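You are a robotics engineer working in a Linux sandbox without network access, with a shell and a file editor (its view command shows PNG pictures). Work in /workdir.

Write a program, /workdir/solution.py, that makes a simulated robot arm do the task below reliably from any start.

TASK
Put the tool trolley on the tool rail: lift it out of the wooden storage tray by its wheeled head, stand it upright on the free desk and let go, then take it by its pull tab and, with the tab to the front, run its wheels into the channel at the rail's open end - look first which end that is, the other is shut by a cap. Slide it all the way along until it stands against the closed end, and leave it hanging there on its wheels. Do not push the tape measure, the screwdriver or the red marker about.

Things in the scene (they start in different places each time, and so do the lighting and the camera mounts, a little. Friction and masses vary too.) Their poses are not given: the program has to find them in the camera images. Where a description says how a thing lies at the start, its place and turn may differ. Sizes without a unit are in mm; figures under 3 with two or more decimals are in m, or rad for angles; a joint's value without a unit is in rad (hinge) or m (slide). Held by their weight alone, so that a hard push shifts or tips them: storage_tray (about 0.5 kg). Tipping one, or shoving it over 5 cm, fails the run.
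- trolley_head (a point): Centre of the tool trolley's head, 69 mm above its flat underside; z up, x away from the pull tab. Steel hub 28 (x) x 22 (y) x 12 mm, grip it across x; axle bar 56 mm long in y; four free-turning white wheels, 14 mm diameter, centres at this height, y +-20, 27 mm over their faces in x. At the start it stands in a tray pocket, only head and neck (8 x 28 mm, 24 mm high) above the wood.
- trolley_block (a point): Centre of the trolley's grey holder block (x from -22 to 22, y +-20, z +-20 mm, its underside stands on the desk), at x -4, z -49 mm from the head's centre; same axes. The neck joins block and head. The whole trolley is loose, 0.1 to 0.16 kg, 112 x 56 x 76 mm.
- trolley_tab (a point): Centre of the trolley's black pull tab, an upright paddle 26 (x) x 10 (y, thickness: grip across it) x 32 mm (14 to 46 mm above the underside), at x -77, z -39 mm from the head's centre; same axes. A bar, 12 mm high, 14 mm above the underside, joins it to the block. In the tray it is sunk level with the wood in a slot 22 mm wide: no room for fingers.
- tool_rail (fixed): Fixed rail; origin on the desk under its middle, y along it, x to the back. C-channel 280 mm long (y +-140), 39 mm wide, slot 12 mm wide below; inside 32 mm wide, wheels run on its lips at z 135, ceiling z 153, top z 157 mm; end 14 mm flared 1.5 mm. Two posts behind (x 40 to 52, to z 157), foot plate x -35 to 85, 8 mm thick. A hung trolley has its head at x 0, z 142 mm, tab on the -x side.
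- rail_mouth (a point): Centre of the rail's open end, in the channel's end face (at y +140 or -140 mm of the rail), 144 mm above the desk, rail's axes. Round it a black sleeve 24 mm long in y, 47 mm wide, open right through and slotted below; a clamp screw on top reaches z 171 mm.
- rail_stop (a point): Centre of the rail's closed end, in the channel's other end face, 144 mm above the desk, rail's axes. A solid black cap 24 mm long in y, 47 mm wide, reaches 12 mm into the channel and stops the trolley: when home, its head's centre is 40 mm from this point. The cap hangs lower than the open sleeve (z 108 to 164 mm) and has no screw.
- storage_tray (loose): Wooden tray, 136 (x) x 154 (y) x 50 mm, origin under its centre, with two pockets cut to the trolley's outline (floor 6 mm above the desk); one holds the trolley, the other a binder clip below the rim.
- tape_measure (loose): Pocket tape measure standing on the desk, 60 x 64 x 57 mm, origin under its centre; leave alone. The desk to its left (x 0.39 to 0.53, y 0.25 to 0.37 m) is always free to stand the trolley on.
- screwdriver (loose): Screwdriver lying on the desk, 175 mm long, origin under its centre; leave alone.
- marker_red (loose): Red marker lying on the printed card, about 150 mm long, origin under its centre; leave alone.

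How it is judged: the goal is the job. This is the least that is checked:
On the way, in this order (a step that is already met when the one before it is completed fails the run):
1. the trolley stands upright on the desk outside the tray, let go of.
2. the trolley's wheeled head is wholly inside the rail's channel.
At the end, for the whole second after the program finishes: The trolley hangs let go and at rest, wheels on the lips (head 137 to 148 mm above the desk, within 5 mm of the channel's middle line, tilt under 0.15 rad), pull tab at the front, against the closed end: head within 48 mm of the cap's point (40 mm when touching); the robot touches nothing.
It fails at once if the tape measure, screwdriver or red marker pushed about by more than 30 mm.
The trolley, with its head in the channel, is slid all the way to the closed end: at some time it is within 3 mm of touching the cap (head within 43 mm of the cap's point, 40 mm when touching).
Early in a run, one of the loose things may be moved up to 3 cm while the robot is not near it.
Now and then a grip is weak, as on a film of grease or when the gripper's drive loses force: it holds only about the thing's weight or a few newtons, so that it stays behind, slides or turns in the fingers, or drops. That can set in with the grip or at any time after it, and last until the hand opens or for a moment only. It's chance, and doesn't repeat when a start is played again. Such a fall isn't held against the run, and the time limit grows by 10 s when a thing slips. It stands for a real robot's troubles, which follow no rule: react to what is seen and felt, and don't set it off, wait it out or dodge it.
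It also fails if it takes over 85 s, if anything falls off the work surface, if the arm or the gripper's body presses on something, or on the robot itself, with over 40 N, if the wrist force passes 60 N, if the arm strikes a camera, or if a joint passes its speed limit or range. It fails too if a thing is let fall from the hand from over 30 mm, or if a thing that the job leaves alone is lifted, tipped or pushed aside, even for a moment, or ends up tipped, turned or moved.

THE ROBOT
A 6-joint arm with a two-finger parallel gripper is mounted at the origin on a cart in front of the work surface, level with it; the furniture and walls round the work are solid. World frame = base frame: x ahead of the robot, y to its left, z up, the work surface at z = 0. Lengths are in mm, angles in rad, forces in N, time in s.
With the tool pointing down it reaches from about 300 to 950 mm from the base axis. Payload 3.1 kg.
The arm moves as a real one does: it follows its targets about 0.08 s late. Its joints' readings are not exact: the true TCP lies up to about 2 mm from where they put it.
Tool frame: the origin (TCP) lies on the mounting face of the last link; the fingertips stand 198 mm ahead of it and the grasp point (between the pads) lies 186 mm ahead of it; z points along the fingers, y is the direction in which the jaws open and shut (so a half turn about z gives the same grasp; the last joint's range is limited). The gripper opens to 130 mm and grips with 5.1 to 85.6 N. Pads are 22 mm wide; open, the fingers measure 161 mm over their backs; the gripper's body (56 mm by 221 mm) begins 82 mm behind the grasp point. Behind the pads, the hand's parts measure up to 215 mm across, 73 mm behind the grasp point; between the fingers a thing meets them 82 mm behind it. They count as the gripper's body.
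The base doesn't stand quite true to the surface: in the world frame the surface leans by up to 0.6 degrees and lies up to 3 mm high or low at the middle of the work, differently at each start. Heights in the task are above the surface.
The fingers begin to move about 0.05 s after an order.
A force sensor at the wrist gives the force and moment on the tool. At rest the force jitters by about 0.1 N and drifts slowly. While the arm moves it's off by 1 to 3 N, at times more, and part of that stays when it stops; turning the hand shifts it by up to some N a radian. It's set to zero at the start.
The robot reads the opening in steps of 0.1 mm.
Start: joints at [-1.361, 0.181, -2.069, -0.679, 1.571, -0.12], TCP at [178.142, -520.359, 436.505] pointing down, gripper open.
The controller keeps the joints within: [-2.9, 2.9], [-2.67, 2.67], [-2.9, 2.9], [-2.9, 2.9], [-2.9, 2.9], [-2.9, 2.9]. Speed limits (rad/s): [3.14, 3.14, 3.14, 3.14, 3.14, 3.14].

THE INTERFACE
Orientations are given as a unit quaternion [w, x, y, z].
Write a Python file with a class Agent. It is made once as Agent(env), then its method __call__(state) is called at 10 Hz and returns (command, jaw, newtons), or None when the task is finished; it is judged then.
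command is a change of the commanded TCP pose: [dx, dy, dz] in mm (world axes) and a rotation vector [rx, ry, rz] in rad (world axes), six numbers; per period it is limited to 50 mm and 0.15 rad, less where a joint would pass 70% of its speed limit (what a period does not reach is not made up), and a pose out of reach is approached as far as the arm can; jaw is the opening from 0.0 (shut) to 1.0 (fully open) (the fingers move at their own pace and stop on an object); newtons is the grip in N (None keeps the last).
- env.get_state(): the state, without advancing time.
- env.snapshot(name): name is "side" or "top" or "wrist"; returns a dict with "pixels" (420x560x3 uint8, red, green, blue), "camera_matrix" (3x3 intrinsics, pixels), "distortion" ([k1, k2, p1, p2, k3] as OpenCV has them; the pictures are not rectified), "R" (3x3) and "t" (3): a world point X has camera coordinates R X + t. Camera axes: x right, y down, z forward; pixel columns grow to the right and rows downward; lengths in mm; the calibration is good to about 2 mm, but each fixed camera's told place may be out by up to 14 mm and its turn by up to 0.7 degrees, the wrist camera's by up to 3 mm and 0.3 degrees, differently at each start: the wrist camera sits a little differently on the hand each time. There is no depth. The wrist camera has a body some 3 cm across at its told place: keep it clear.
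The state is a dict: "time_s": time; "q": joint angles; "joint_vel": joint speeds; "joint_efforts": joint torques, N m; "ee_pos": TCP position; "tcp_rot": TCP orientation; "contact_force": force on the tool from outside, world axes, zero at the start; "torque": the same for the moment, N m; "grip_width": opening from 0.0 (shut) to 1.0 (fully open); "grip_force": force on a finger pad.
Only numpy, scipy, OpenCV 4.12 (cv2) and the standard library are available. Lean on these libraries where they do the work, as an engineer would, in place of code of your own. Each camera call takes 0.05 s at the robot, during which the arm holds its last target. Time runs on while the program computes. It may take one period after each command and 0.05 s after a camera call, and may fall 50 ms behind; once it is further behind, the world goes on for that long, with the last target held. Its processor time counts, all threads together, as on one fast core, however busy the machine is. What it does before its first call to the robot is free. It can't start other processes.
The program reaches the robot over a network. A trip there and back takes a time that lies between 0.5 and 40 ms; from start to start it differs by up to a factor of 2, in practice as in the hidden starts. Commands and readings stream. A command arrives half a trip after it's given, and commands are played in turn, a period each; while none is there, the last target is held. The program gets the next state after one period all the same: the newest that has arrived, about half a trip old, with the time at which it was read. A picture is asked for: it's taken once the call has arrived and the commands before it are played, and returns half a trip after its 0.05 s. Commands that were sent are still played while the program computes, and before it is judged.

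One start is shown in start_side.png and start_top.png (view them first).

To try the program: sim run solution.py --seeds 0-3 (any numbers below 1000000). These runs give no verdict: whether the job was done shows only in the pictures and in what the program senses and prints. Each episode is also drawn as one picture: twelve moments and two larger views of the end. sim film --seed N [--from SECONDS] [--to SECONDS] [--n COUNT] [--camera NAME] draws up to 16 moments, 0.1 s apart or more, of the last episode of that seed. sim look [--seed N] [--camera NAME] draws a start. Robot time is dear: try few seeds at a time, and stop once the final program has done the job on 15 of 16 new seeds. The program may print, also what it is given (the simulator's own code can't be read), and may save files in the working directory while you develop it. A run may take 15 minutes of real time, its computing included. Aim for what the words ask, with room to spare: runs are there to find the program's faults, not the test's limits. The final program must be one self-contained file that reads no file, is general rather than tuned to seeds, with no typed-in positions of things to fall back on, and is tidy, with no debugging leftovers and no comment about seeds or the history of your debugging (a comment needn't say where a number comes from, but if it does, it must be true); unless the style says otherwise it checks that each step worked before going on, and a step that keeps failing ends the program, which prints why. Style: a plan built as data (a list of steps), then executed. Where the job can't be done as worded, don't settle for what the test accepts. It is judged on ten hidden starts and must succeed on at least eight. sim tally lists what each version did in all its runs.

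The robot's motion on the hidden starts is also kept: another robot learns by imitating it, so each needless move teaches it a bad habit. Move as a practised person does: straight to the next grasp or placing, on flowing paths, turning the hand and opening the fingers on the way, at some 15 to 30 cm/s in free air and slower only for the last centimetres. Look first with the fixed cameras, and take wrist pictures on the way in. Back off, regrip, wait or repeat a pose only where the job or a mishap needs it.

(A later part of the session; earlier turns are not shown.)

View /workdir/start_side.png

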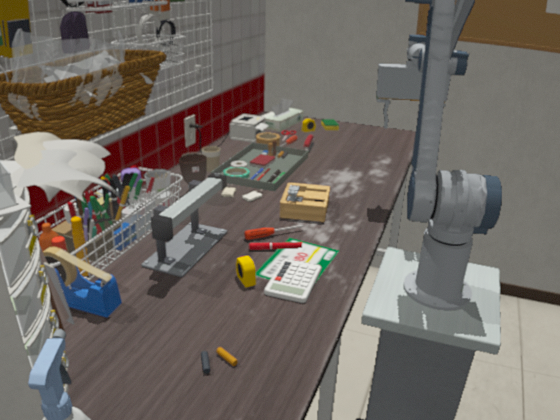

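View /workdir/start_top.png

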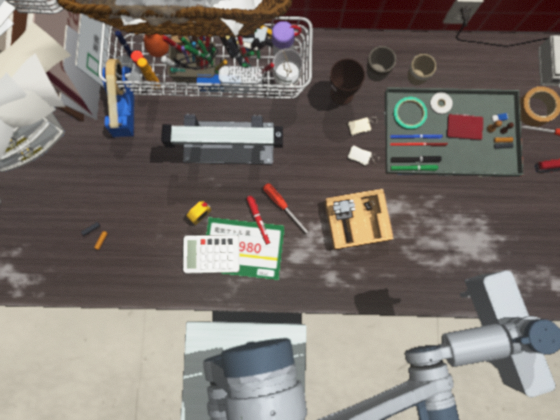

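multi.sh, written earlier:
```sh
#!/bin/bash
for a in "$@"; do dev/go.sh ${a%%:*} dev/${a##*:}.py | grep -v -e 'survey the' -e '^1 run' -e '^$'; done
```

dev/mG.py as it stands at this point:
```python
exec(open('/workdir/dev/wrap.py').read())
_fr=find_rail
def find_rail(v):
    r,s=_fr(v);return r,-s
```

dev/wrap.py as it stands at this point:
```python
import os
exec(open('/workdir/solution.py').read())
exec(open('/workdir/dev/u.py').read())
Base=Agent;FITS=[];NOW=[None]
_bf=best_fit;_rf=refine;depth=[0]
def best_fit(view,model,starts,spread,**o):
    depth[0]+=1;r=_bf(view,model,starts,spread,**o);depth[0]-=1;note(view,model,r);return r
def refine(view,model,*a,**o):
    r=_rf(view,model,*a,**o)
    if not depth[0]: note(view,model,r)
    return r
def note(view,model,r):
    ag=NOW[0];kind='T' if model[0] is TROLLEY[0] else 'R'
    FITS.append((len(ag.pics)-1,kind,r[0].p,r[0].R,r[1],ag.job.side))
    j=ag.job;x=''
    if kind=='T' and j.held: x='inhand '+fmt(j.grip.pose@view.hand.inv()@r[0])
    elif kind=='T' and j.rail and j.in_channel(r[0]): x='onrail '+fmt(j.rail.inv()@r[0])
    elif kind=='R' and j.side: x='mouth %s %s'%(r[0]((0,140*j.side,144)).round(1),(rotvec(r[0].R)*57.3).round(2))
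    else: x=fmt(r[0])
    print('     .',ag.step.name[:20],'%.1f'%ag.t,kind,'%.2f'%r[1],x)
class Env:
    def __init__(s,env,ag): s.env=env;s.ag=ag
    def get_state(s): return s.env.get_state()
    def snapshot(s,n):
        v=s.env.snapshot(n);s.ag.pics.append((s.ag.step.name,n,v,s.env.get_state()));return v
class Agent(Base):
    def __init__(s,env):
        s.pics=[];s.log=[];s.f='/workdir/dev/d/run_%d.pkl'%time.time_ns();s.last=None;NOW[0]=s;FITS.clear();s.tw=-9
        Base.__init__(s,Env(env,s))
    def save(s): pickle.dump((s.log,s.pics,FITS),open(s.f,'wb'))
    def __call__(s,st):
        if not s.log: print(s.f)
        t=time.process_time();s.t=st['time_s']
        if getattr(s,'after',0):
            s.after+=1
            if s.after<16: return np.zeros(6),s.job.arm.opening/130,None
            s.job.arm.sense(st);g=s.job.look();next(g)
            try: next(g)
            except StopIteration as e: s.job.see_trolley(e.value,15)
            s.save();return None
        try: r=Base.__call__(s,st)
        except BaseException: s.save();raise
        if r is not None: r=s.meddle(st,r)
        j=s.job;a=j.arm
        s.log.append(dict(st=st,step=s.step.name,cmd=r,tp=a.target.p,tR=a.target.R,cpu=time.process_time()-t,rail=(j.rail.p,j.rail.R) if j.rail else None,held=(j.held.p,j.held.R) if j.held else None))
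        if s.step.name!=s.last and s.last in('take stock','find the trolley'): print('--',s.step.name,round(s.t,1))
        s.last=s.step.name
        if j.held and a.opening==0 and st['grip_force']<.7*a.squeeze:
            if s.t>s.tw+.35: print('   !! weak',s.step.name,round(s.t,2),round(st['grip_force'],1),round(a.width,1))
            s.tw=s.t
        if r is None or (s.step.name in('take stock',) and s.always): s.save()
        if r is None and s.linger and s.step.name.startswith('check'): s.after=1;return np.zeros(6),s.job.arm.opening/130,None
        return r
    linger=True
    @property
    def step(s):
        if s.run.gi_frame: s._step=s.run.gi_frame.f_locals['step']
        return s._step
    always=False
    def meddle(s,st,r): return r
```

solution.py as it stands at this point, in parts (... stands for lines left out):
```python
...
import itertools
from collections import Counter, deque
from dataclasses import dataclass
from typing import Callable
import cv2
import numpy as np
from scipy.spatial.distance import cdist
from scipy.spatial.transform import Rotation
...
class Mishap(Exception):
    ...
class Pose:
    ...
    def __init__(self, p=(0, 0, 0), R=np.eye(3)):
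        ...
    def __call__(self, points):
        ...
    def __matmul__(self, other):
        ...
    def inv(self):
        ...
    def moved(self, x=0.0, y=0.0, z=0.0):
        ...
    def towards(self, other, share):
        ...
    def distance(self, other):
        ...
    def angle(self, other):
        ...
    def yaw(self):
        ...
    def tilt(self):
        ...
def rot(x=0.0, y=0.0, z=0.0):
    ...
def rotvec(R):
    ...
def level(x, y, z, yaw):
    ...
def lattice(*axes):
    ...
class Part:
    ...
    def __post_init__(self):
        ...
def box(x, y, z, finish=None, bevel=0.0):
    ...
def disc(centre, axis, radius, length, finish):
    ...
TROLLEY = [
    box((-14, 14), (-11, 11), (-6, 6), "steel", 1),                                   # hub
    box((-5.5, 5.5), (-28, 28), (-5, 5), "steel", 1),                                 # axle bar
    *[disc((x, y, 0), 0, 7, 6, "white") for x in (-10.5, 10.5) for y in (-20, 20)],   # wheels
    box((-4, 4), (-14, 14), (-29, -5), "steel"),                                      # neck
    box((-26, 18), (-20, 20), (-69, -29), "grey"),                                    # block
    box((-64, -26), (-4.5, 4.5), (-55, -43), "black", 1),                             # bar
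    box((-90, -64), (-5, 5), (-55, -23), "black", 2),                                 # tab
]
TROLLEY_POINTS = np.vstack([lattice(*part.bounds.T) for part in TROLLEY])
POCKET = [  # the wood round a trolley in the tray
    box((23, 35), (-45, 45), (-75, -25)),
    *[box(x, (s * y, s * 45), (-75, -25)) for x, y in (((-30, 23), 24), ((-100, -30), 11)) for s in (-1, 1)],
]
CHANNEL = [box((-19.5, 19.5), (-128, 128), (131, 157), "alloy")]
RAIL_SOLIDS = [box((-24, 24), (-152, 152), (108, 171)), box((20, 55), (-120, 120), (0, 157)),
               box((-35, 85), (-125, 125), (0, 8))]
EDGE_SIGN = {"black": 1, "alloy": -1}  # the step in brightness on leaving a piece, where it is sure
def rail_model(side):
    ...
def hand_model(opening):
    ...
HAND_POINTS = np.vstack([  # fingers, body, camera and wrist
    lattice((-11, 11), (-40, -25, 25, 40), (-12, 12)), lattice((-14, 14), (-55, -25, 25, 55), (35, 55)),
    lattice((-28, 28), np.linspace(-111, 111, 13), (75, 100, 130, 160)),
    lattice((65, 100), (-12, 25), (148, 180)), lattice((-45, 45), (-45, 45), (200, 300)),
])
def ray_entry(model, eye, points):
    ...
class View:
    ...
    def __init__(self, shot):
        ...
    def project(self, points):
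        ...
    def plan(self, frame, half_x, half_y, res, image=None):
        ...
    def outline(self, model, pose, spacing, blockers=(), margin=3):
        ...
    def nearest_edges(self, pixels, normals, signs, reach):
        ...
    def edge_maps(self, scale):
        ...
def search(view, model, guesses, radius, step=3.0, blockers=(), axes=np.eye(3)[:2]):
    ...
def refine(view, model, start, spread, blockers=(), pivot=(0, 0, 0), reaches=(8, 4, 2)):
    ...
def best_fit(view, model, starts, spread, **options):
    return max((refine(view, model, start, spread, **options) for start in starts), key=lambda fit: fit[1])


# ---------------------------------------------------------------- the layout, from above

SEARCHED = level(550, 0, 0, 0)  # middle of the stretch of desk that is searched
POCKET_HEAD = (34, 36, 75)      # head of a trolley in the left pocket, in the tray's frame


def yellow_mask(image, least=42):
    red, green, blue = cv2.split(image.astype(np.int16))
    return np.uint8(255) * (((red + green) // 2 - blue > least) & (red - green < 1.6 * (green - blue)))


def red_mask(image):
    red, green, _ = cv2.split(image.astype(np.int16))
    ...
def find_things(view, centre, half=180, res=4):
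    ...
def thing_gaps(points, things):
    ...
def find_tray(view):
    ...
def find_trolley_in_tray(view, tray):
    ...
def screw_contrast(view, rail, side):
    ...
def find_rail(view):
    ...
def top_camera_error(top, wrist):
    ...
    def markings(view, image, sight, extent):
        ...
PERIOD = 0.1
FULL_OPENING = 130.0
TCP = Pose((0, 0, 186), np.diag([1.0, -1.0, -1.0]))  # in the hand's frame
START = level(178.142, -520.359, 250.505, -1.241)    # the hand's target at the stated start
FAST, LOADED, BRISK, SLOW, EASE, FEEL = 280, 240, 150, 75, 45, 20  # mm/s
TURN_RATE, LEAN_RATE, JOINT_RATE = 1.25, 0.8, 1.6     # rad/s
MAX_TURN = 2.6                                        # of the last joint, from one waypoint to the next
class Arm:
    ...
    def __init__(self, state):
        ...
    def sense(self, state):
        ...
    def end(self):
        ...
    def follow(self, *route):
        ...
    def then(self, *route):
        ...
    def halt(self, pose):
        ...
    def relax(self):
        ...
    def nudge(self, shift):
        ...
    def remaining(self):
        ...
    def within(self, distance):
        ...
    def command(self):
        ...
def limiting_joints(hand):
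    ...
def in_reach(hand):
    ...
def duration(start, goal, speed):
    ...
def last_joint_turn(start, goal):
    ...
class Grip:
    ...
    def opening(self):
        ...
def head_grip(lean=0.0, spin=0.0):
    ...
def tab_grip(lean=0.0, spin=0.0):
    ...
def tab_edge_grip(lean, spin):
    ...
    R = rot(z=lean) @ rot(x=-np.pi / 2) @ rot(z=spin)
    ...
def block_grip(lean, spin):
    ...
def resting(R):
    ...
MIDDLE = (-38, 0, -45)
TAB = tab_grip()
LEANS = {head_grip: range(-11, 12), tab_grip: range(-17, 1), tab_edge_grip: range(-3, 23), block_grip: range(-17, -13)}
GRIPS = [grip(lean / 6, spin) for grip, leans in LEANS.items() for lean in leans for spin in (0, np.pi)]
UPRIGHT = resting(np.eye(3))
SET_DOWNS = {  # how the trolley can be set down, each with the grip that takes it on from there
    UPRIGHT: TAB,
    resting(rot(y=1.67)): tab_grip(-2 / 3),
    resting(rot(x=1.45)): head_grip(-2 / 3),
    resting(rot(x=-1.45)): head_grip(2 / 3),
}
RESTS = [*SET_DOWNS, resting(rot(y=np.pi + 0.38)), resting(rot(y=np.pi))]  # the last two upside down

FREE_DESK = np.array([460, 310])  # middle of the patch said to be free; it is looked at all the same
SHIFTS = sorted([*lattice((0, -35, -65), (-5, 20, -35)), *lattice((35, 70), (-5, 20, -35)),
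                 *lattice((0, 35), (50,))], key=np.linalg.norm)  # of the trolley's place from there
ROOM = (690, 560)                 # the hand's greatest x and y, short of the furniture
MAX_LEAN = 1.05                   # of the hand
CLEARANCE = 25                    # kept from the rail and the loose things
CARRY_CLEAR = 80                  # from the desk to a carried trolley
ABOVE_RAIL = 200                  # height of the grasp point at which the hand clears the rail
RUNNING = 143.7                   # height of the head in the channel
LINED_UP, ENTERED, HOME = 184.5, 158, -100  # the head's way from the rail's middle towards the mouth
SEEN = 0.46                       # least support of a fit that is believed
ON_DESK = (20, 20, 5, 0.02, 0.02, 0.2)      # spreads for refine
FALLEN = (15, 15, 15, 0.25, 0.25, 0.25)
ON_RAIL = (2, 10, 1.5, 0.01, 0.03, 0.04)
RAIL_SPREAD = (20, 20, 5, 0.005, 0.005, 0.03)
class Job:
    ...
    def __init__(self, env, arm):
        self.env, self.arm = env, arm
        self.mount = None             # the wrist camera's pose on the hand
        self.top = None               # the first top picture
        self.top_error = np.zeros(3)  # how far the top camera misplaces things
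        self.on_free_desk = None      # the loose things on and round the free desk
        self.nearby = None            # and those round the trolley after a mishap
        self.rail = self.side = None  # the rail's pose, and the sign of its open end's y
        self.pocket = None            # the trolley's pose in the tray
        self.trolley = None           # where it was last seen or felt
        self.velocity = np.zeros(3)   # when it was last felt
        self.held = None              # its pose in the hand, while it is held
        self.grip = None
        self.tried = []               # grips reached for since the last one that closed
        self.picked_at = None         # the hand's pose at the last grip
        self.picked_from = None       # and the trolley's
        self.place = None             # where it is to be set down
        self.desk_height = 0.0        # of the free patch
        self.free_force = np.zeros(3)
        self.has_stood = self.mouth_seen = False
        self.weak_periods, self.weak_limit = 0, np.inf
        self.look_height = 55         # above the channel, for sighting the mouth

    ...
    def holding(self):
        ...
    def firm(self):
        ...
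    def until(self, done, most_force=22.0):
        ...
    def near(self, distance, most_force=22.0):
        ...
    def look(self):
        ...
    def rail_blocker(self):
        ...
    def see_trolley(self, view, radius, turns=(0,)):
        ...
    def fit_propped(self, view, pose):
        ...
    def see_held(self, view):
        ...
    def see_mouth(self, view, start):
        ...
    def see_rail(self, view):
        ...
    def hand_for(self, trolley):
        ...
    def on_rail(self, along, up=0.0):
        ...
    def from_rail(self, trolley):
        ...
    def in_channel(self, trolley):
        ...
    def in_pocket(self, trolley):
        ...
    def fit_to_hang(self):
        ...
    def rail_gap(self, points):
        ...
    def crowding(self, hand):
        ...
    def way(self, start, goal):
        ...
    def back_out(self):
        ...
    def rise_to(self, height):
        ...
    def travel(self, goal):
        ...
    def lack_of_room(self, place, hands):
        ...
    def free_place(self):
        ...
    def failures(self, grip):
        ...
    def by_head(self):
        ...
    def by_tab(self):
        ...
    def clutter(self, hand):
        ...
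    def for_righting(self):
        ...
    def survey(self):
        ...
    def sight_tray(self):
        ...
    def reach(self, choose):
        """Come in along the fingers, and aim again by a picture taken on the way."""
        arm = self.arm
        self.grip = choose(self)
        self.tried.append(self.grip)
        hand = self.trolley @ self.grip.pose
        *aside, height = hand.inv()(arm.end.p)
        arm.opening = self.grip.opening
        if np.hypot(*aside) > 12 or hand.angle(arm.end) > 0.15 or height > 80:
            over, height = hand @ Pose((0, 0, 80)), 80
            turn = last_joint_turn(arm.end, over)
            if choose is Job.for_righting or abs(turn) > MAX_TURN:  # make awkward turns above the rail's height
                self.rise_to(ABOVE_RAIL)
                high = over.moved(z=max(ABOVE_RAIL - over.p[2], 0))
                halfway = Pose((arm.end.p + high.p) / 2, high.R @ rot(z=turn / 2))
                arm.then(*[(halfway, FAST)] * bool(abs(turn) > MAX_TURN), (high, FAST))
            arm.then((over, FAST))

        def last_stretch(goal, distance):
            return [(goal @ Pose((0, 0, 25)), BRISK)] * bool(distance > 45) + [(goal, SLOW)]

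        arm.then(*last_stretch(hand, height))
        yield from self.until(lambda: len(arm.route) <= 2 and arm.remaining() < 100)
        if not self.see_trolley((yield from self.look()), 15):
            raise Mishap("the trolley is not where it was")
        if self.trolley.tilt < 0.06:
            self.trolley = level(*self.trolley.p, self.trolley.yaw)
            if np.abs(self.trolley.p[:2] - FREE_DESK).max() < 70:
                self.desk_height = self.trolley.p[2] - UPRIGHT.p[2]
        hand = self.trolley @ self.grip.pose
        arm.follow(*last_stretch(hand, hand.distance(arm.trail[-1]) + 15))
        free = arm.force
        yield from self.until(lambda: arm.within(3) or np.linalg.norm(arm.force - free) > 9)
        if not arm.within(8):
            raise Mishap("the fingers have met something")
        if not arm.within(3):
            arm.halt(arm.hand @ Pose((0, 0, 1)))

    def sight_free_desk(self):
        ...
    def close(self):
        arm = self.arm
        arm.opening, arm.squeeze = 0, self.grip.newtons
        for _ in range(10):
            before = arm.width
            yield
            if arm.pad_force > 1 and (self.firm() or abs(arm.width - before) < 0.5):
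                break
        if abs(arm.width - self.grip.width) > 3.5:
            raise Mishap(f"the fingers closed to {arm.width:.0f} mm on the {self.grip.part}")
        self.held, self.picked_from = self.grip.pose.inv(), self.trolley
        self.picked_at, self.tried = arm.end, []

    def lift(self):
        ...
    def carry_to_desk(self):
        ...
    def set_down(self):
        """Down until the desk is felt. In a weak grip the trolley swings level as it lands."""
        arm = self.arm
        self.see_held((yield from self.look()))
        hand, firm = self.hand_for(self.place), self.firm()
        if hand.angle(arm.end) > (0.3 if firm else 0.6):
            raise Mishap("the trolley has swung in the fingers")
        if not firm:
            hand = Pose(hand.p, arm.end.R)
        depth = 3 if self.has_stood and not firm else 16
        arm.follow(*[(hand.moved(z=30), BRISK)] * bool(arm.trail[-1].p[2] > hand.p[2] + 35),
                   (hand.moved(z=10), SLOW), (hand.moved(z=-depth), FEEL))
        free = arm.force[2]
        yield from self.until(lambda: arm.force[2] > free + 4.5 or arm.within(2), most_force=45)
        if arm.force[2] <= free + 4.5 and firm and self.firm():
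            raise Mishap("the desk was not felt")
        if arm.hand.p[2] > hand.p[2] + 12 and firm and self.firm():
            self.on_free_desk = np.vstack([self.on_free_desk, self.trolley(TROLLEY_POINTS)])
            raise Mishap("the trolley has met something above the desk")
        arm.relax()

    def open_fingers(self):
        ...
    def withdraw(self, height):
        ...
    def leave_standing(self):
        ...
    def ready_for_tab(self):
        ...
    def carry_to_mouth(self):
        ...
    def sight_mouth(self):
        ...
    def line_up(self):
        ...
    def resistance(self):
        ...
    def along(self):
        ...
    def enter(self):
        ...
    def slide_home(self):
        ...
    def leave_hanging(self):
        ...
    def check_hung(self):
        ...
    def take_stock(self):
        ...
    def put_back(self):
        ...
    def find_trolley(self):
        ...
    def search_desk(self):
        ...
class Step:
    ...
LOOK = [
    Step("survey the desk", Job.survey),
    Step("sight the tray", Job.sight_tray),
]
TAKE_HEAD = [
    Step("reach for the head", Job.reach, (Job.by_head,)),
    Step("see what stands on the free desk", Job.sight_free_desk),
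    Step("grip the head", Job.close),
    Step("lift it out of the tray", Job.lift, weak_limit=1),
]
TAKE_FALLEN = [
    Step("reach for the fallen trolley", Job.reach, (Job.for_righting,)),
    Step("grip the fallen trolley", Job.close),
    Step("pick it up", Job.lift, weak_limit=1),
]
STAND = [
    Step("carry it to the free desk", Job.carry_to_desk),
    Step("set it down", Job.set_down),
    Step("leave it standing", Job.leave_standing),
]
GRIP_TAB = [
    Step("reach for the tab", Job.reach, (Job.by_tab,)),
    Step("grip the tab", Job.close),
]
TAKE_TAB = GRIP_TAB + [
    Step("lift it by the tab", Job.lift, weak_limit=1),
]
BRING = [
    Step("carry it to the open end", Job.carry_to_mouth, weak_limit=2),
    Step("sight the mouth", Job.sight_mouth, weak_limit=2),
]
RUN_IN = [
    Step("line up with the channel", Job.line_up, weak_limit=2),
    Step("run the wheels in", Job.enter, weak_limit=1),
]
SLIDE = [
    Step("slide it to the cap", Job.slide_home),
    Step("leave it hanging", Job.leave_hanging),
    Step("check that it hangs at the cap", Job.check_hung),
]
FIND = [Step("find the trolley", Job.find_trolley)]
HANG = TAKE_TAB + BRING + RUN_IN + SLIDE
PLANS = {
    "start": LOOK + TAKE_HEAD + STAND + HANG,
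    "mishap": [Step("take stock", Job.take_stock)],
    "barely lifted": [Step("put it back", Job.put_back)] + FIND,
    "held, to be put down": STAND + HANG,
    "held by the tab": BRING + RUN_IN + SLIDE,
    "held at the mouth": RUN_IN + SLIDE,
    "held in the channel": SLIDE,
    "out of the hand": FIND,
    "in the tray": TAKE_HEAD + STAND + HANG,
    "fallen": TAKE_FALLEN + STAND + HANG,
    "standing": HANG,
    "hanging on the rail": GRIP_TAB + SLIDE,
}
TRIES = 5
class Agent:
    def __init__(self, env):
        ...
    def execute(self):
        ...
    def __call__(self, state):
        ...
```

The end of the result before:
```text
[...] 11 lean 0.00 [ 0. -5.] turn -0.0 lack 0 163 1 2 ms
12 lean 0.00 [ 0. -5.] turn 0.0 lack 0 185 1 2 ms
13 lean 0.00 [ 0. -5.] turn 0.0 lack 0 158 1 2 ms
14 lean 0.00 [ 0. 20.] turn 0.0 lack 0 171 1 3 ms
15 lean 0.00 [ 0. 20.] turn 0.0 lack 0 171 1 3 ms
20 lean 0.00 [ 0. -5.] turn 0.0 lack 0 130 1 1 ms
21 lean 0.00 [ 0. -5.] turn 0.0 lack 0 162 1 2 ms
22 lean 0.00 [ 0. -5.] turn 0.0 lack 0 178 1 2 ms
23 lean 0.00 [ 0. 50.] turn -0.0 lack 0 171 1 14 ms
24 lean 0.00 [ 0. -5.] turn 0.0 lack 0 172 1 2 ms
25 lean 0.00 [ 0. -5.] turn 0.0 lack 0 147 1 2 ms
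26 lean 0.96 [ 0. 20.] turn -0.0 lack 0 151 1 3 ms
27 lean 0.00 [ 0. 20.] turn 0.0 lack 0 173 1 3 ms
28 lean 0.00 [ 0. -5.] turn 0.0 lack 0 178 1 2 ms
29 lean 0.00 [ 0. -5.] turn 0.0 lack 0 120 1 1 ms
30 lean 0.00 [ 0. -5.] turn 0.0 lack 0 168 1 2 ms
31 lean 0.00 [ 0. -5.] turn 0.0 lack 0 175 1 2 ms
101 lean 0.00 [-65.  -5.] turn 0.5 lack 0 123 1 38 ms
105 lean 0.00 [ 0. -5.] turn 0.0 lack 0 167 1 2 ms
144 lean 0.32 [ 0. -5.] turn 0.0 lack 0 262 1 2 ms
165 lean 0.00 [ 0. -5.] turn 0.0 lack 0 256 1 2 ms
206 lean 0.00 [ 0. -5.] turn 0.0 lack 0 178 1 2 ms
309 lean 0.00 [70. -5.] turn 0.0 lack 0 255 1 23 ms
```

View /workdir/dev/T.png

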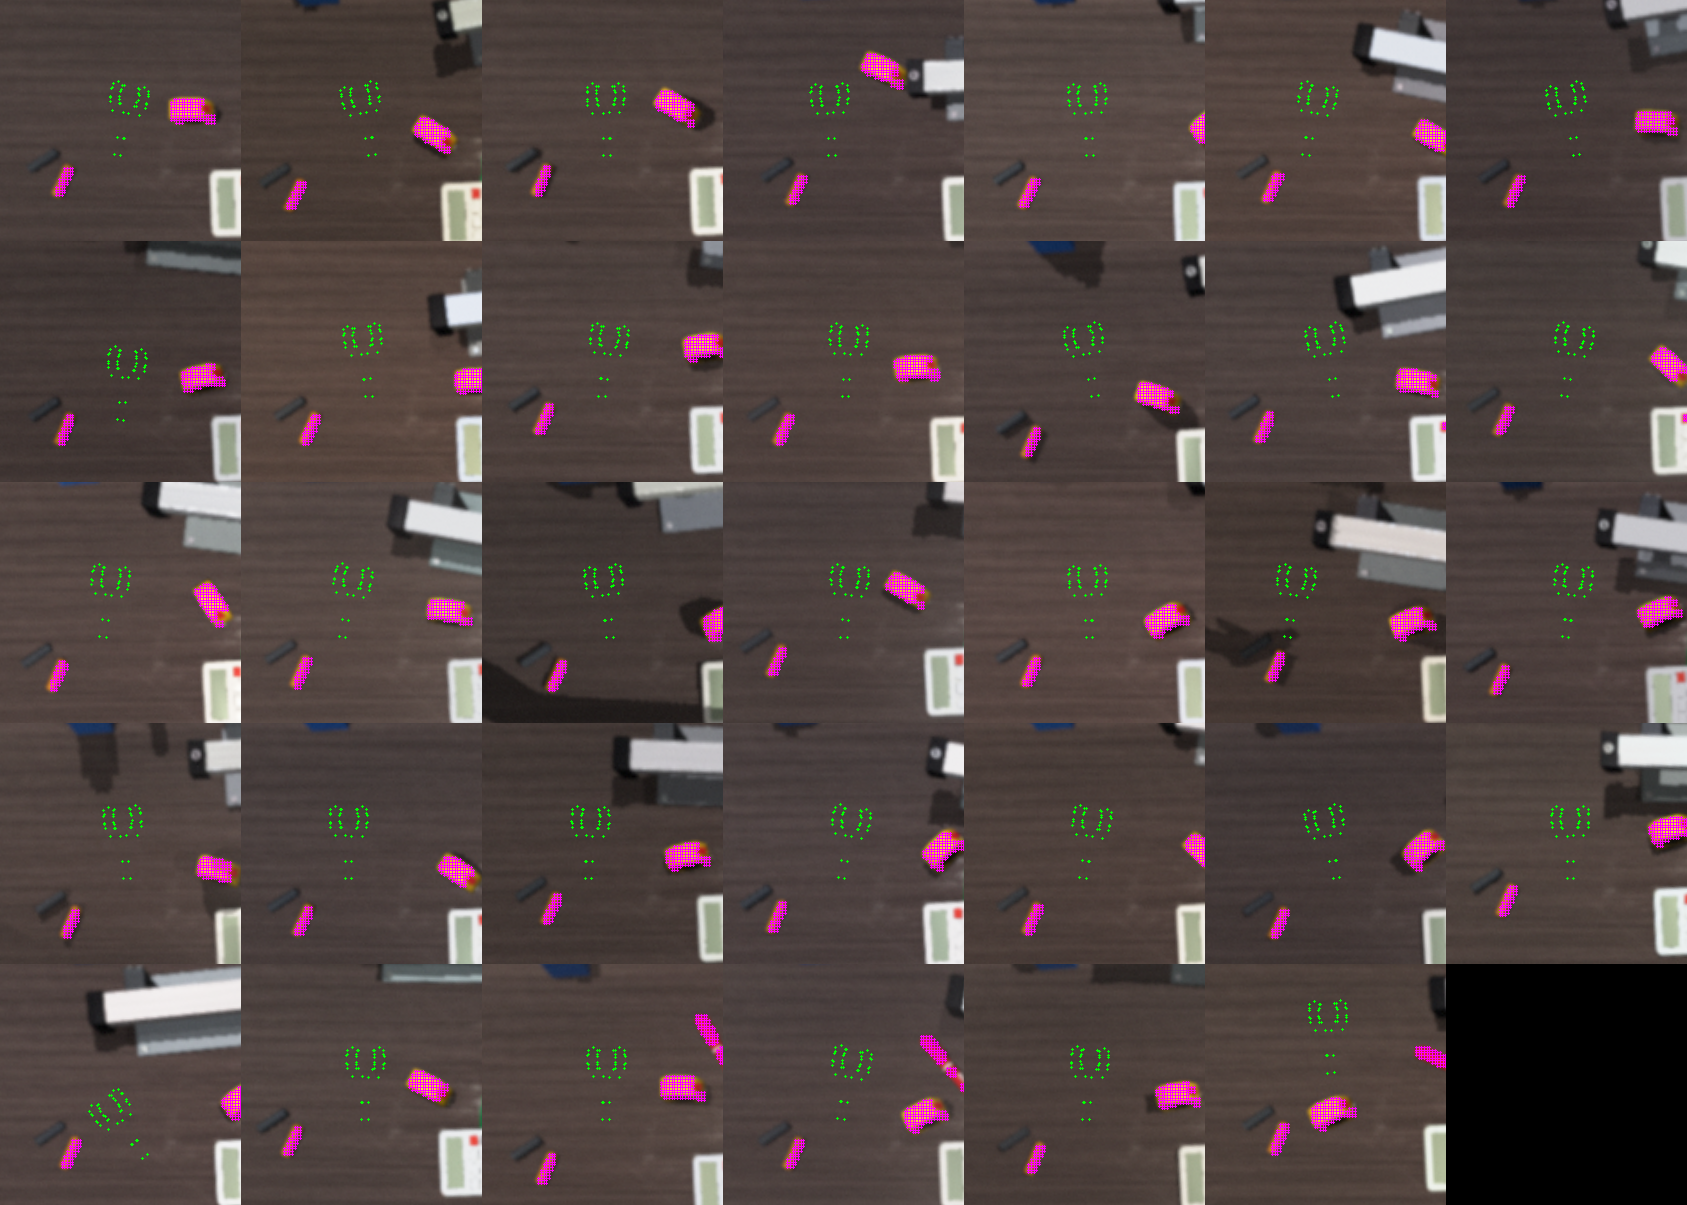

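```bash
cd /workdir && python3 - <<'P'
s=open('solution.py').read()
def rep(a,b):
    global s
    assert s.count(a)==1,a
    s=s.replace(a,b)
rep('''SHIFTS = sorted([*lattice((0, -35, -65), (-5, 20, -35)), *lattice((35, 70), (-5, 20, -35)),
                 *lattice((0, 35), (50,))], key=np.linalg.norm)  # of the trolley's place from there
''','''SHIFTS = sorted([*lattice((-65, -35, 0, 35, 70), (-35, -5, 20)), (35, 50), (70, 50)], key=np.linalg.norm)
''')
rep('''        self.on_free_desk = None      # the loose things on and round the free desk
        self.nearby = None            # and those round the trolley after a mishap
''','''        self.on_free_desk = NOTHING   # the loose things on and round the free desk
        self.nearby = NOTHING         # and those round the trolley after a mishap
''')
rep('''in the tray's frame

''','''in the tray's frame
NOTHING = np.empty((0, 3))

''')
open('solution.py','w').write(s)
P
grep -H "startswith('[a-z ]*'): s.t0\|mode=" dev/m[A-F].py | sed 's/.*startswith//; s/;dt.*//' | grep -v "elif\|^('[bd]" | paste - - | head; 
cat > dev/mI.py <<'P'
exec(open('/workdir/dev/wrap.py').read())
def find_things(*a,**k): return NOTHING
P
dev/multi.sh 309:wrap 309:mI | grep -v -E '^\s+\. [^cf]'
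cat > dev/t_syn.py <<'P'
exec(open('/workdir/solution.py').read())
exec(open('/workdir/dev/u.py').read())
rng=np.random.default_rng(0)
class A: pad_force=60;width=28
out=[]
for n in range(150):
    j=Job(None,A());j.rail=level(rng.uniform(500,650),rng.uniform(-100,170),0,rng.uniform(-.2,.2))
    j.grip=head_grip();j.held=j.grip.pose.inv();j.arm.end=level(450,-300,70,0)@j.grip.pose
    tape=level(rng.uniform(400,550),rng.uniform(220,340),62,rng.uniform(-.7,.7))(lattice(np.arange(-14,15,4),np.arange(-32,33,4),(0,)))
    if j.rail_gap(tape*(1,1,0))<25: continue
    j.on_free_desk=np.vstack([tape,[(350,395,62)]]);t=time.process_time();p=j.free_place();t=time.process_time()-t
    out.append((j.lack_of_room(p,[j.hand_for(p),p@TAB.pose]),p.tilt,abs(p.yaw-j.rail.yaw),t))
o=np.array(out);print(len(o),np.percentile(o,[50,80,90,95,100],axis=0))
P
python3 dev/t_syn.py
```

```text
('carry it to the open'): s.t0=s.t+0.9;s.over=False	dev/mA.py:        mode='weak'
('carry it to the free'): s.t0=s.t+1.5;s.over=False	dev/mB.py:        mode='drop'
('carry it to the open'): s.t0=s.t+0.7;s.over=False	dev/mC.py:        mode='drop:0.4'
('carry it to the open'): s.t0=s.t+1.3;s.over=False	dev/mD.py:        mode='drop:0'
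('run the wheels'): s.t0=s.t+0.35;s.over=False	dev/mE.py:        mode='weak'
('slide it'): s.t0=s.t+0.7;s.over=False	dev/mF.py:        mode='weak'
seed 309: ran (25.06 s, 0.05 s of it while the program computed)
  peaks (forces smoothed over 0.04 s; joint_speed as a share of its limit): {'wrist_N': 20.11, 'joint_speed': 0.39}
  printed:
         . check that it hangs  22.2 T 0.81 onrail [ -0.22 102.23 143.17] [-0.45 -0.86 -0.27]
    The trolley hangs against the closed end.
         . check that it hangs  23.7 T 0.77 onrail [ -0.43 102.53 143.05] [-0.54 -1.18 -0.13]
seed 309 drawn, picture: /workdir/pics/film_85_309.png
seed 309: stopped at 13.04 s: the force at the wrist passed 60 N (13.04 s, 0.08 s of it while the program computed)
  peaks (forces smoothed over 0.04 s; joint_speed as a share of its limit): {'wrist_N': 60.57, 'joint_speed': 0.38}
  printed:
    'set it down' failed: the trolley has met something above the desk.
    -- carry it to the free desk 8.2
    'reach for the tab' failed: the way is blocked.
seed 309 drawn, picture: /workdir/pics/film_86_309.png
140 [[ 0.    0.    0.    0.01]
 [ 0.    0.    0.5   0.04]
 [ 0.    0.    1.    0.07]
 [ 1.57  0.    1.6   0.1 ]
 [24.66  0.    2.3   0.19]]
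```

```bash
cd /workdir && python3 - <<'P'
s=open('solution.py').read()
def rep(a,b):
    global s
    assert s.count(a)==1,a
    s=s.replace(a,b)
rep('''        arm = self.arm
        self.see_held((yield from self.look()))
        hand, firm =''','''        arm = self.arm
        view = yield from self.look()
        self.see_held(view)
        hand, firm =''')
rep('''            self.on_free_desk = np.vstack([self.on_free_desk, self.trolley(TROLLEY_POINTS)])
''','''            met = [find_things(view, self.place.p[:2]), self.trolley(TROLLEY_POINTS)]
            self.on_free_desk = np.vstack([self.on_free_desk, *met])
''')
open('solution.py','w').write(s)
P
cat > dev/mI.py <<'P'
exec(open('/workdir/dev/wrap.py').read())
_ft=find_things
def find_things(v,*a,**k): return NOTHING if v.pose.p[2]>1000 else _ft(v,*a,**k)
P
dev/multi.sh 309:mI 9:mC 3:mD | grep -v -E '^\s+\. [^cf]'
```

```text
seed 309: ran (29.16 s, 0.19 s of it while the program computed)
  peaks (forces smoothed over 0.04 s; joint_speed as a share of its limit): {'wrist_N': 14.87, 'joint_speed': 0.43}
  printed:
    'set it down' failed: the trolley has met something above the desk.
    -- carry it to the free desk 8.2
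         . check that it hangs  26.3 T 0.75 onrail [ -1.82 102.06 143.24] [-0.35 -1.61  0.36]
    The trolley hangs against the closed end.
         . check that it hangs  27.8 T 0.80 onrail [ -2.36 102.09 142.94] [-0.41 -2.55  0.31]
seed 309 drawn, picture: /workdir/pics/film_87_309.png
seed 9: ran (43.02 s, 0.62 s of it while the program computed)
  peaks (forces smoothed over 0.04 s; joint_speed as a share of its limit): {'wrist_N': 18.31, 'joint_speed': 0.52}
  printed:
       !! weak carry it to the open end 12.7 5.1 10.0
    'carry it to the open end' failed: the grip has gone weak.
    -- carry it to the free desk 13.2
       !! weak carry it to the free desk 13.55 4.7 11.0
    'set it down' failed: the trolley has swung in the fingers.
    -- carry it to the free desk 15.6
         . find the trolley 19.3 T 0.68 [413.79 269.76  12.38] [ 53.52  85.72 -47.93]
         . find the trolley 19.3 T 0.69 [413.82 269.68  12.66] [ 53.57  85.74 -47.92]
    -- reach for the fallen trolley 19.3
         . check that it hangs  40.1 T 0.70 onrail [  2.3  100.38 143.22] [-0.52 -0.9  -0.85]
    The trolley hangs against the closed end.
         . check that it hangs  41.6 T 0.71 onrail [  2.59 100.43 143.3 ] [-0.67 -0.89 -0.9 ]
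seed 9 drawn, picture: /workdir/pics/film_88_9.png
seed 3: ran (31.06 s, 2.01 s of it while the program computed)
  peaks (forces smoothed over 0.04 s; joint_speed as a share of its limit): {'wrist_N': 15.16, 'joint_speed': 0.39}
  printed:
       !! weak line up with the channel 14.15 0.0 10.8
    'line up with the channel' failed: the grip has gone weak.
    -- find the trolley 14.4
         . find the trolley 16.2 T 0.80 [448.05 248.98  66.36] [  0.86  -0.31 -19.53]
         . find the trolley 16.2 T 0.79 [447.99 249.01  66.16] [  0.86  -0.32 -19.52]
    -- reach for the tab 16.2
         . check that it hangs  28.1 T 0.70 onrail [ -0.72 -99.44 143.8 ] [0.29 0.34 0.94]
    The trolley hangs against the closed end.
         . check that it hangs  29.6 T 0.72 onrail [ -0.59 -99.05 143.86] [0.26 0.12 1.22]
seed 3 drawn, picture: /workdir/pics/film_89_3.png
```

```bash
cd /workdir && awk 'length>120' solution.py; md5sum solution.py && sim run solution.py --seeds 400-405 | grep -v drawn
```

```text
eccaf761ca15e9dbb3ccdf97fb036cc9  solution.py
seed 400: ran (23.31 s)
  peaks (forces smoothed over 0.04 s; joint_speed as a share of its limit): {'wrist_N': 16.76, 'joint_speed': 0.39}
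  printed:
    'lift it out of the tray' failed: the grip has gone weak.
    The trolley hangs against the closed end.
seed 401: ran (20.73 s)
  peaks (forces smoothed over 0.04 s; joint_speed as a share of its limit): {'wrist_N': 19.2, 'joint_speed': 0.43}
  printed:
    The trolley hangs against the closed end.
seed 402: ran (21.26 s)
  peaks (forces smoothed over 0.04 s; joint_speed as a share of its limit): {'wrist_N': 21.61, 'joint_speed': 0.39}
  printed:
    The trolley hangs against the closed end.
seed 403: ran (22.59 s)
  peaks (forces smoothed over 0.04 s; joint_speed as a share of its limit): {'wrist_N': 20.47, 'joint_speed': 0.39}
  printed:
    'lift it out of the tray' failed: the grip has gone weak.
    The trolley hangs against the closed end.
seed 404: ran (20.94 s)
  peaks (forces smoothed over 0.04 s; joint_speed as a share of its limit): {'wrist_N': 22.3, 'joint_speed': 0.38}
  printed:
    The trolley hangs against the closed end.
seed 405: ran (23.26 s, 0.08 s of it while the program computed)
  peaks (forces smoothed over 0.04 s; joint_speed as a share of its limit): {'wrist_N': 17.21, 'joint_speed': 0.39}
  printed:
    The trolley hangs against the closed end.
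6 run
```

```bash
cd /workdir && sim run solution.py --seeds 406-410 | grep -v drawn
```

```text
seed 406: ran (25.77 s, 0.12 s of it while the program computed)
  peaks (forces smoothed over 0.04 s; joint_speed as a share of its limit): {'wrist_N': 14.34, 'joint_speed': 0.38}
  printed:
    'sight the tray' failed: the trolley is not in its pocket.
    'lift it out of the tray' failed: the grip has gone weak.
    'lift it out of the tray' failed: the grip has gone weak.
    The trolley hangs against the closed end.
seed 407: ran (22.74 s)
  peaks (forces smoothed over 0.04 s; joint_speed as a share of its limit): {'wrist_N': 18.92, 'joint_speed': 0.39}
  printed:
    The trolley hangs against the closed end.
seed 408: ran (20.74 s, 0.06 s of it while the program computed)
  peaks (forces smoothed over 0.04 s; joint_speed as a share of its limit): {'wrist_N': 19.06, 'joint_speed': 0.38}
  printed:
    The trolley hangs against the closed end.
seed 409: ran (23.62 s)
  peaks (forces smoothed over 0.04 s; joint_speed as a share of its limit): {'wrist_N': 10.01, 'joint_speed': 0.4}
  printed:
    'lift it out of the tray' failed: the grip has gone weak.
    The trolley hangs against the closed end.
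seed 410: ran (22.31 s)
  peaks (forces smoothed over 0.04 s; joint_speed as a share of its limit): {'wrist_N': 20.21, 'joint_speed': 0.39}
  printed:
    The trolley hangs against the closed end.
5 run
```

```bash
cd /workdir && sim run solution.py --seeds 411-415 | grep -v drawn; python3 - <<'P'
import cv2,glob,numpy as np
T=[]
for s in range(400,416):
    im=cv2.imread(sorted(glob.glob('/workdir/pics/film_*_%d.png'%s))[-1])[675:]
    t=cv2.resize(im,None,fx=.42,fy=.42,interpolation=cv2.INTER_AREA);cv2.putText(t,str(s),(5,180),0,.6,(0,255,255),2);T.append(t)
cv2.imwrite('/workdir/dev/T.png',np.vstack([np.hstack(T[i:i+4]) for i in range(0,16,4)]))
P
sim film --seed 406 --from 0 --to 4 --n 12 --camera wrist
```

View /workdir/dev/T.png

```text
seed 411: ran (21.42 s)
  peaks (forces smoothed over 0.04 s; joint_speed as a share of its limit): {'wrist_N': 17.55, 'joint_speed': 0.39}
  printed:
    The trolley hangs against the closed end.
seed 412: ran (22.7 s)
  peaks (forces smoothed over 0.04 s; joint_speed as a share of its limit): {'wrist_N': 13.05, 'joint_speed': 0.39}
  printed:
    The trolley hangs against the closed end.
seed 413: ran (23.74 s)
  peaks (forces smoothed over 0.04 s; joint_speed as a share of its limit): {'wrist_N': 17.88, 'joint_speed': 0.38}
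  printed:
    'lift it out of the tray' failed: the grip has gone weak.
    The trolley hangs against the closed end.
seed 414: ran (23.07 s)
  peaks (forces smoothed over 0.04 s; joint_speed as a share of its limit): {'wrist_N': 11.75, 'joint_speed': 0.39}
  printed:
    The trolley hangs against the closed end.
seed 415: ran (21.26 s)
  peaks (forces smoothed over 0.04 s; joint_speed as a share of its limit): {'wrist_N': 9.99, 'joint_speed': 0.39}
  printed:
    The trolley hangs against the closed end.
5 run
picture: /workdir/pics/part_8_406.png
```

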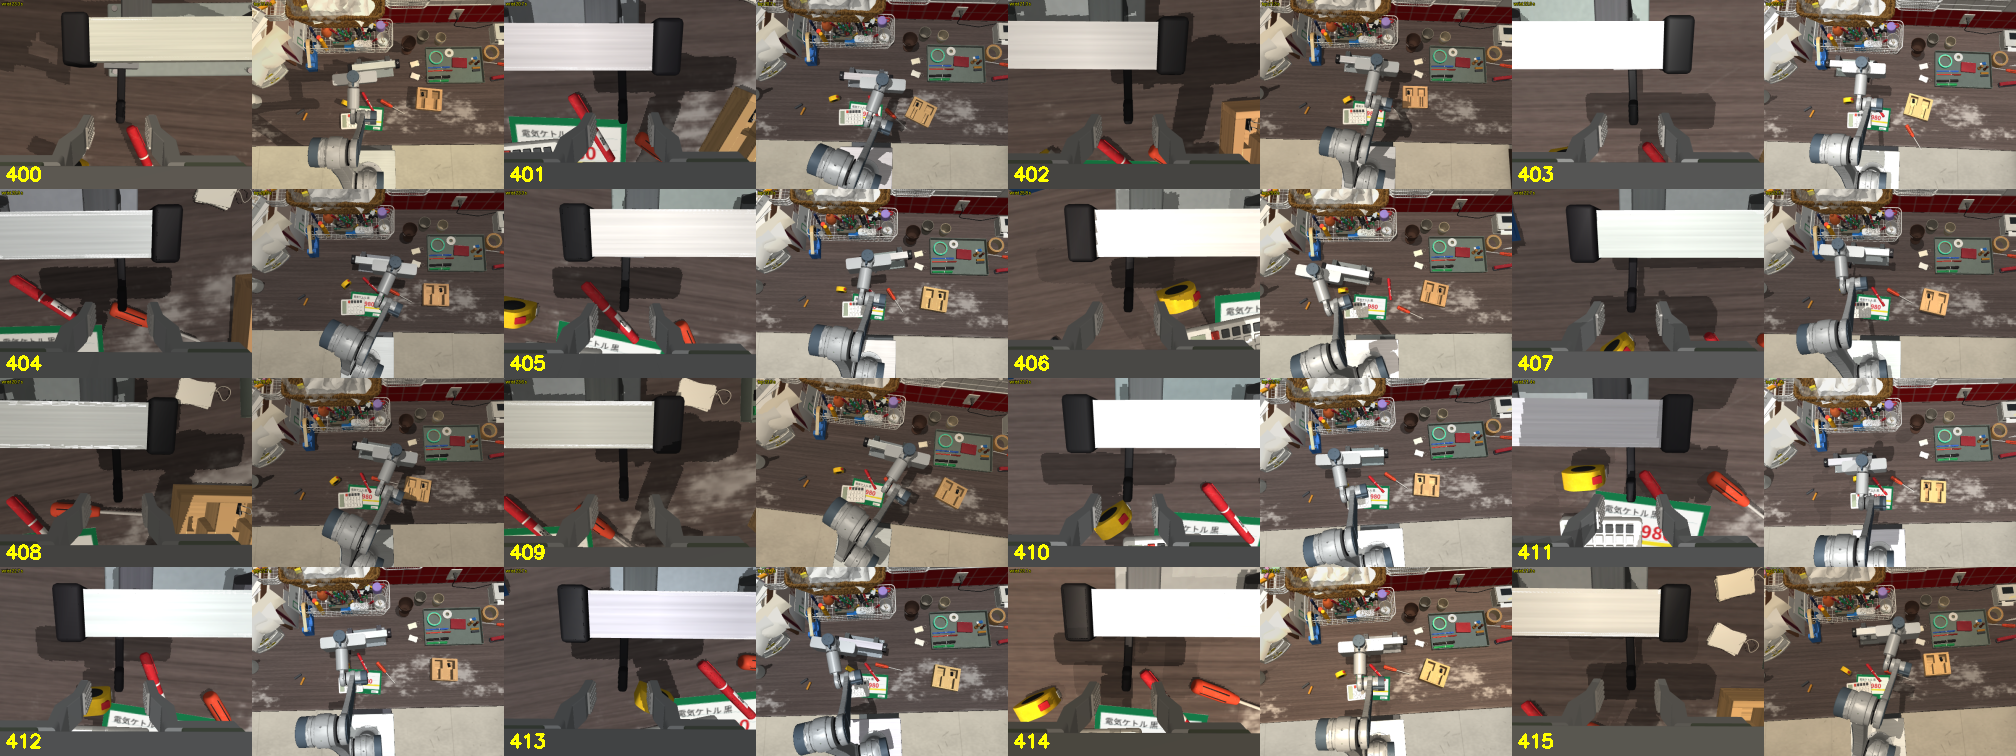

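View /workdir/pics/part_8_406.png

```bash
cd /workdir && md5sum solution.py; sim tally | tail -40; grep -n -i "seed\|debug\|open(\|pickle" solution.py
```

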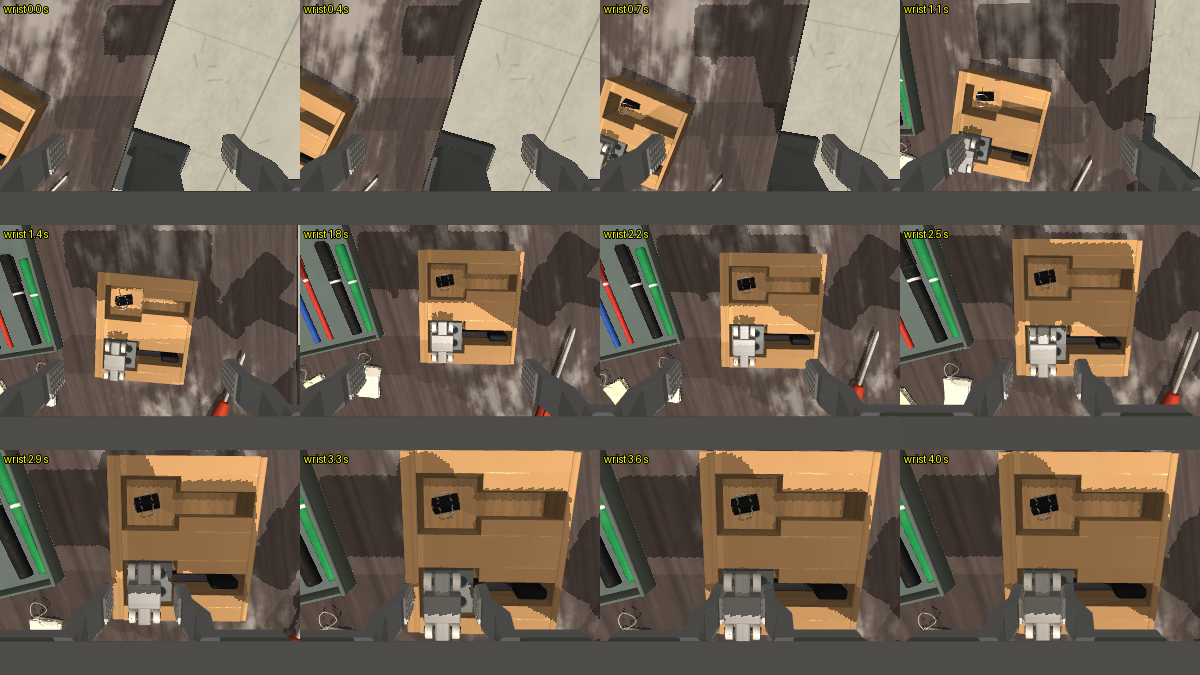

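```text
eccaf761ca15e9dbb3ccdf97fb036cc9  solution.py
versions 1-13: 42 runs
version 14, dev/mF.py: 1 runs, on seeds 11; peak wrist force 17 N, highest fall 0 mm, largest shift of a thing to be left alone 0 mm
version 15, dev/wrap.py: 12 runs, on seeds 20-31; peak wrist force 28 N, highest fall 1 mm, largest shift of a thing to be left alone 0 mm
version 16, dev/wrap.py: 6 runs, on seeds 26,101,105,144,165; peak wrist force 20 N, highest fall 0 mm, largest shift of a thing to be left alone 0 mm
version 17, dev/mG.py: 2 runs, on seeds 25; peak wrist force 22 N, highest fall 0 mm, largest shift of a thing to be left alone 0 mm
version 18, solution.py: 10 runs, on seeds 200-209; peak wrist force 20 N, highest fall 11 mm, largest shift of a thing to be left alone 0 mm
version 19, dev/mH.py: 1 runs, on seeds 206; peak wrist force 19 N, highest fall 16 mm, largest shift of a thing to be left alone 0 mm
version 20, solution.py: 11 runs, on seeds 300-310; peak wrist force 22 N, highest fall 14 mm, largest shift of a thing to be left alone 0 mm
version 21, dev/cap2.py: 1 runs, on seeds 309; peak wrist force 0 N, highest fall 0 mm, largest shift of a thing to be left alone 0 mm
version 22, dev/wrap.py: 1 runs, on seeds 309; peak wrist force 20 N, highest fall 0 mm, largest shift of a thing to be left alone 0 mm
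version 23, dev/mI.py: 1 runs, on seeds 309; peak wrist force 61 N, highest fall 0 mm, largest shift of a thing to be left alone 13 mm
version 24, dev/mI.py: 1 runs, on seeds 309; peak wrist force 15 N, highest fall 0 mm, largest shift of a thing to be left alone 0 mm
version 25, solution.py as it stands: 16 runs, on seeds 400-415; peak wrist force 22 N, highest fall 0 mm, largest shift of a thing to be left alone 0 mm
```

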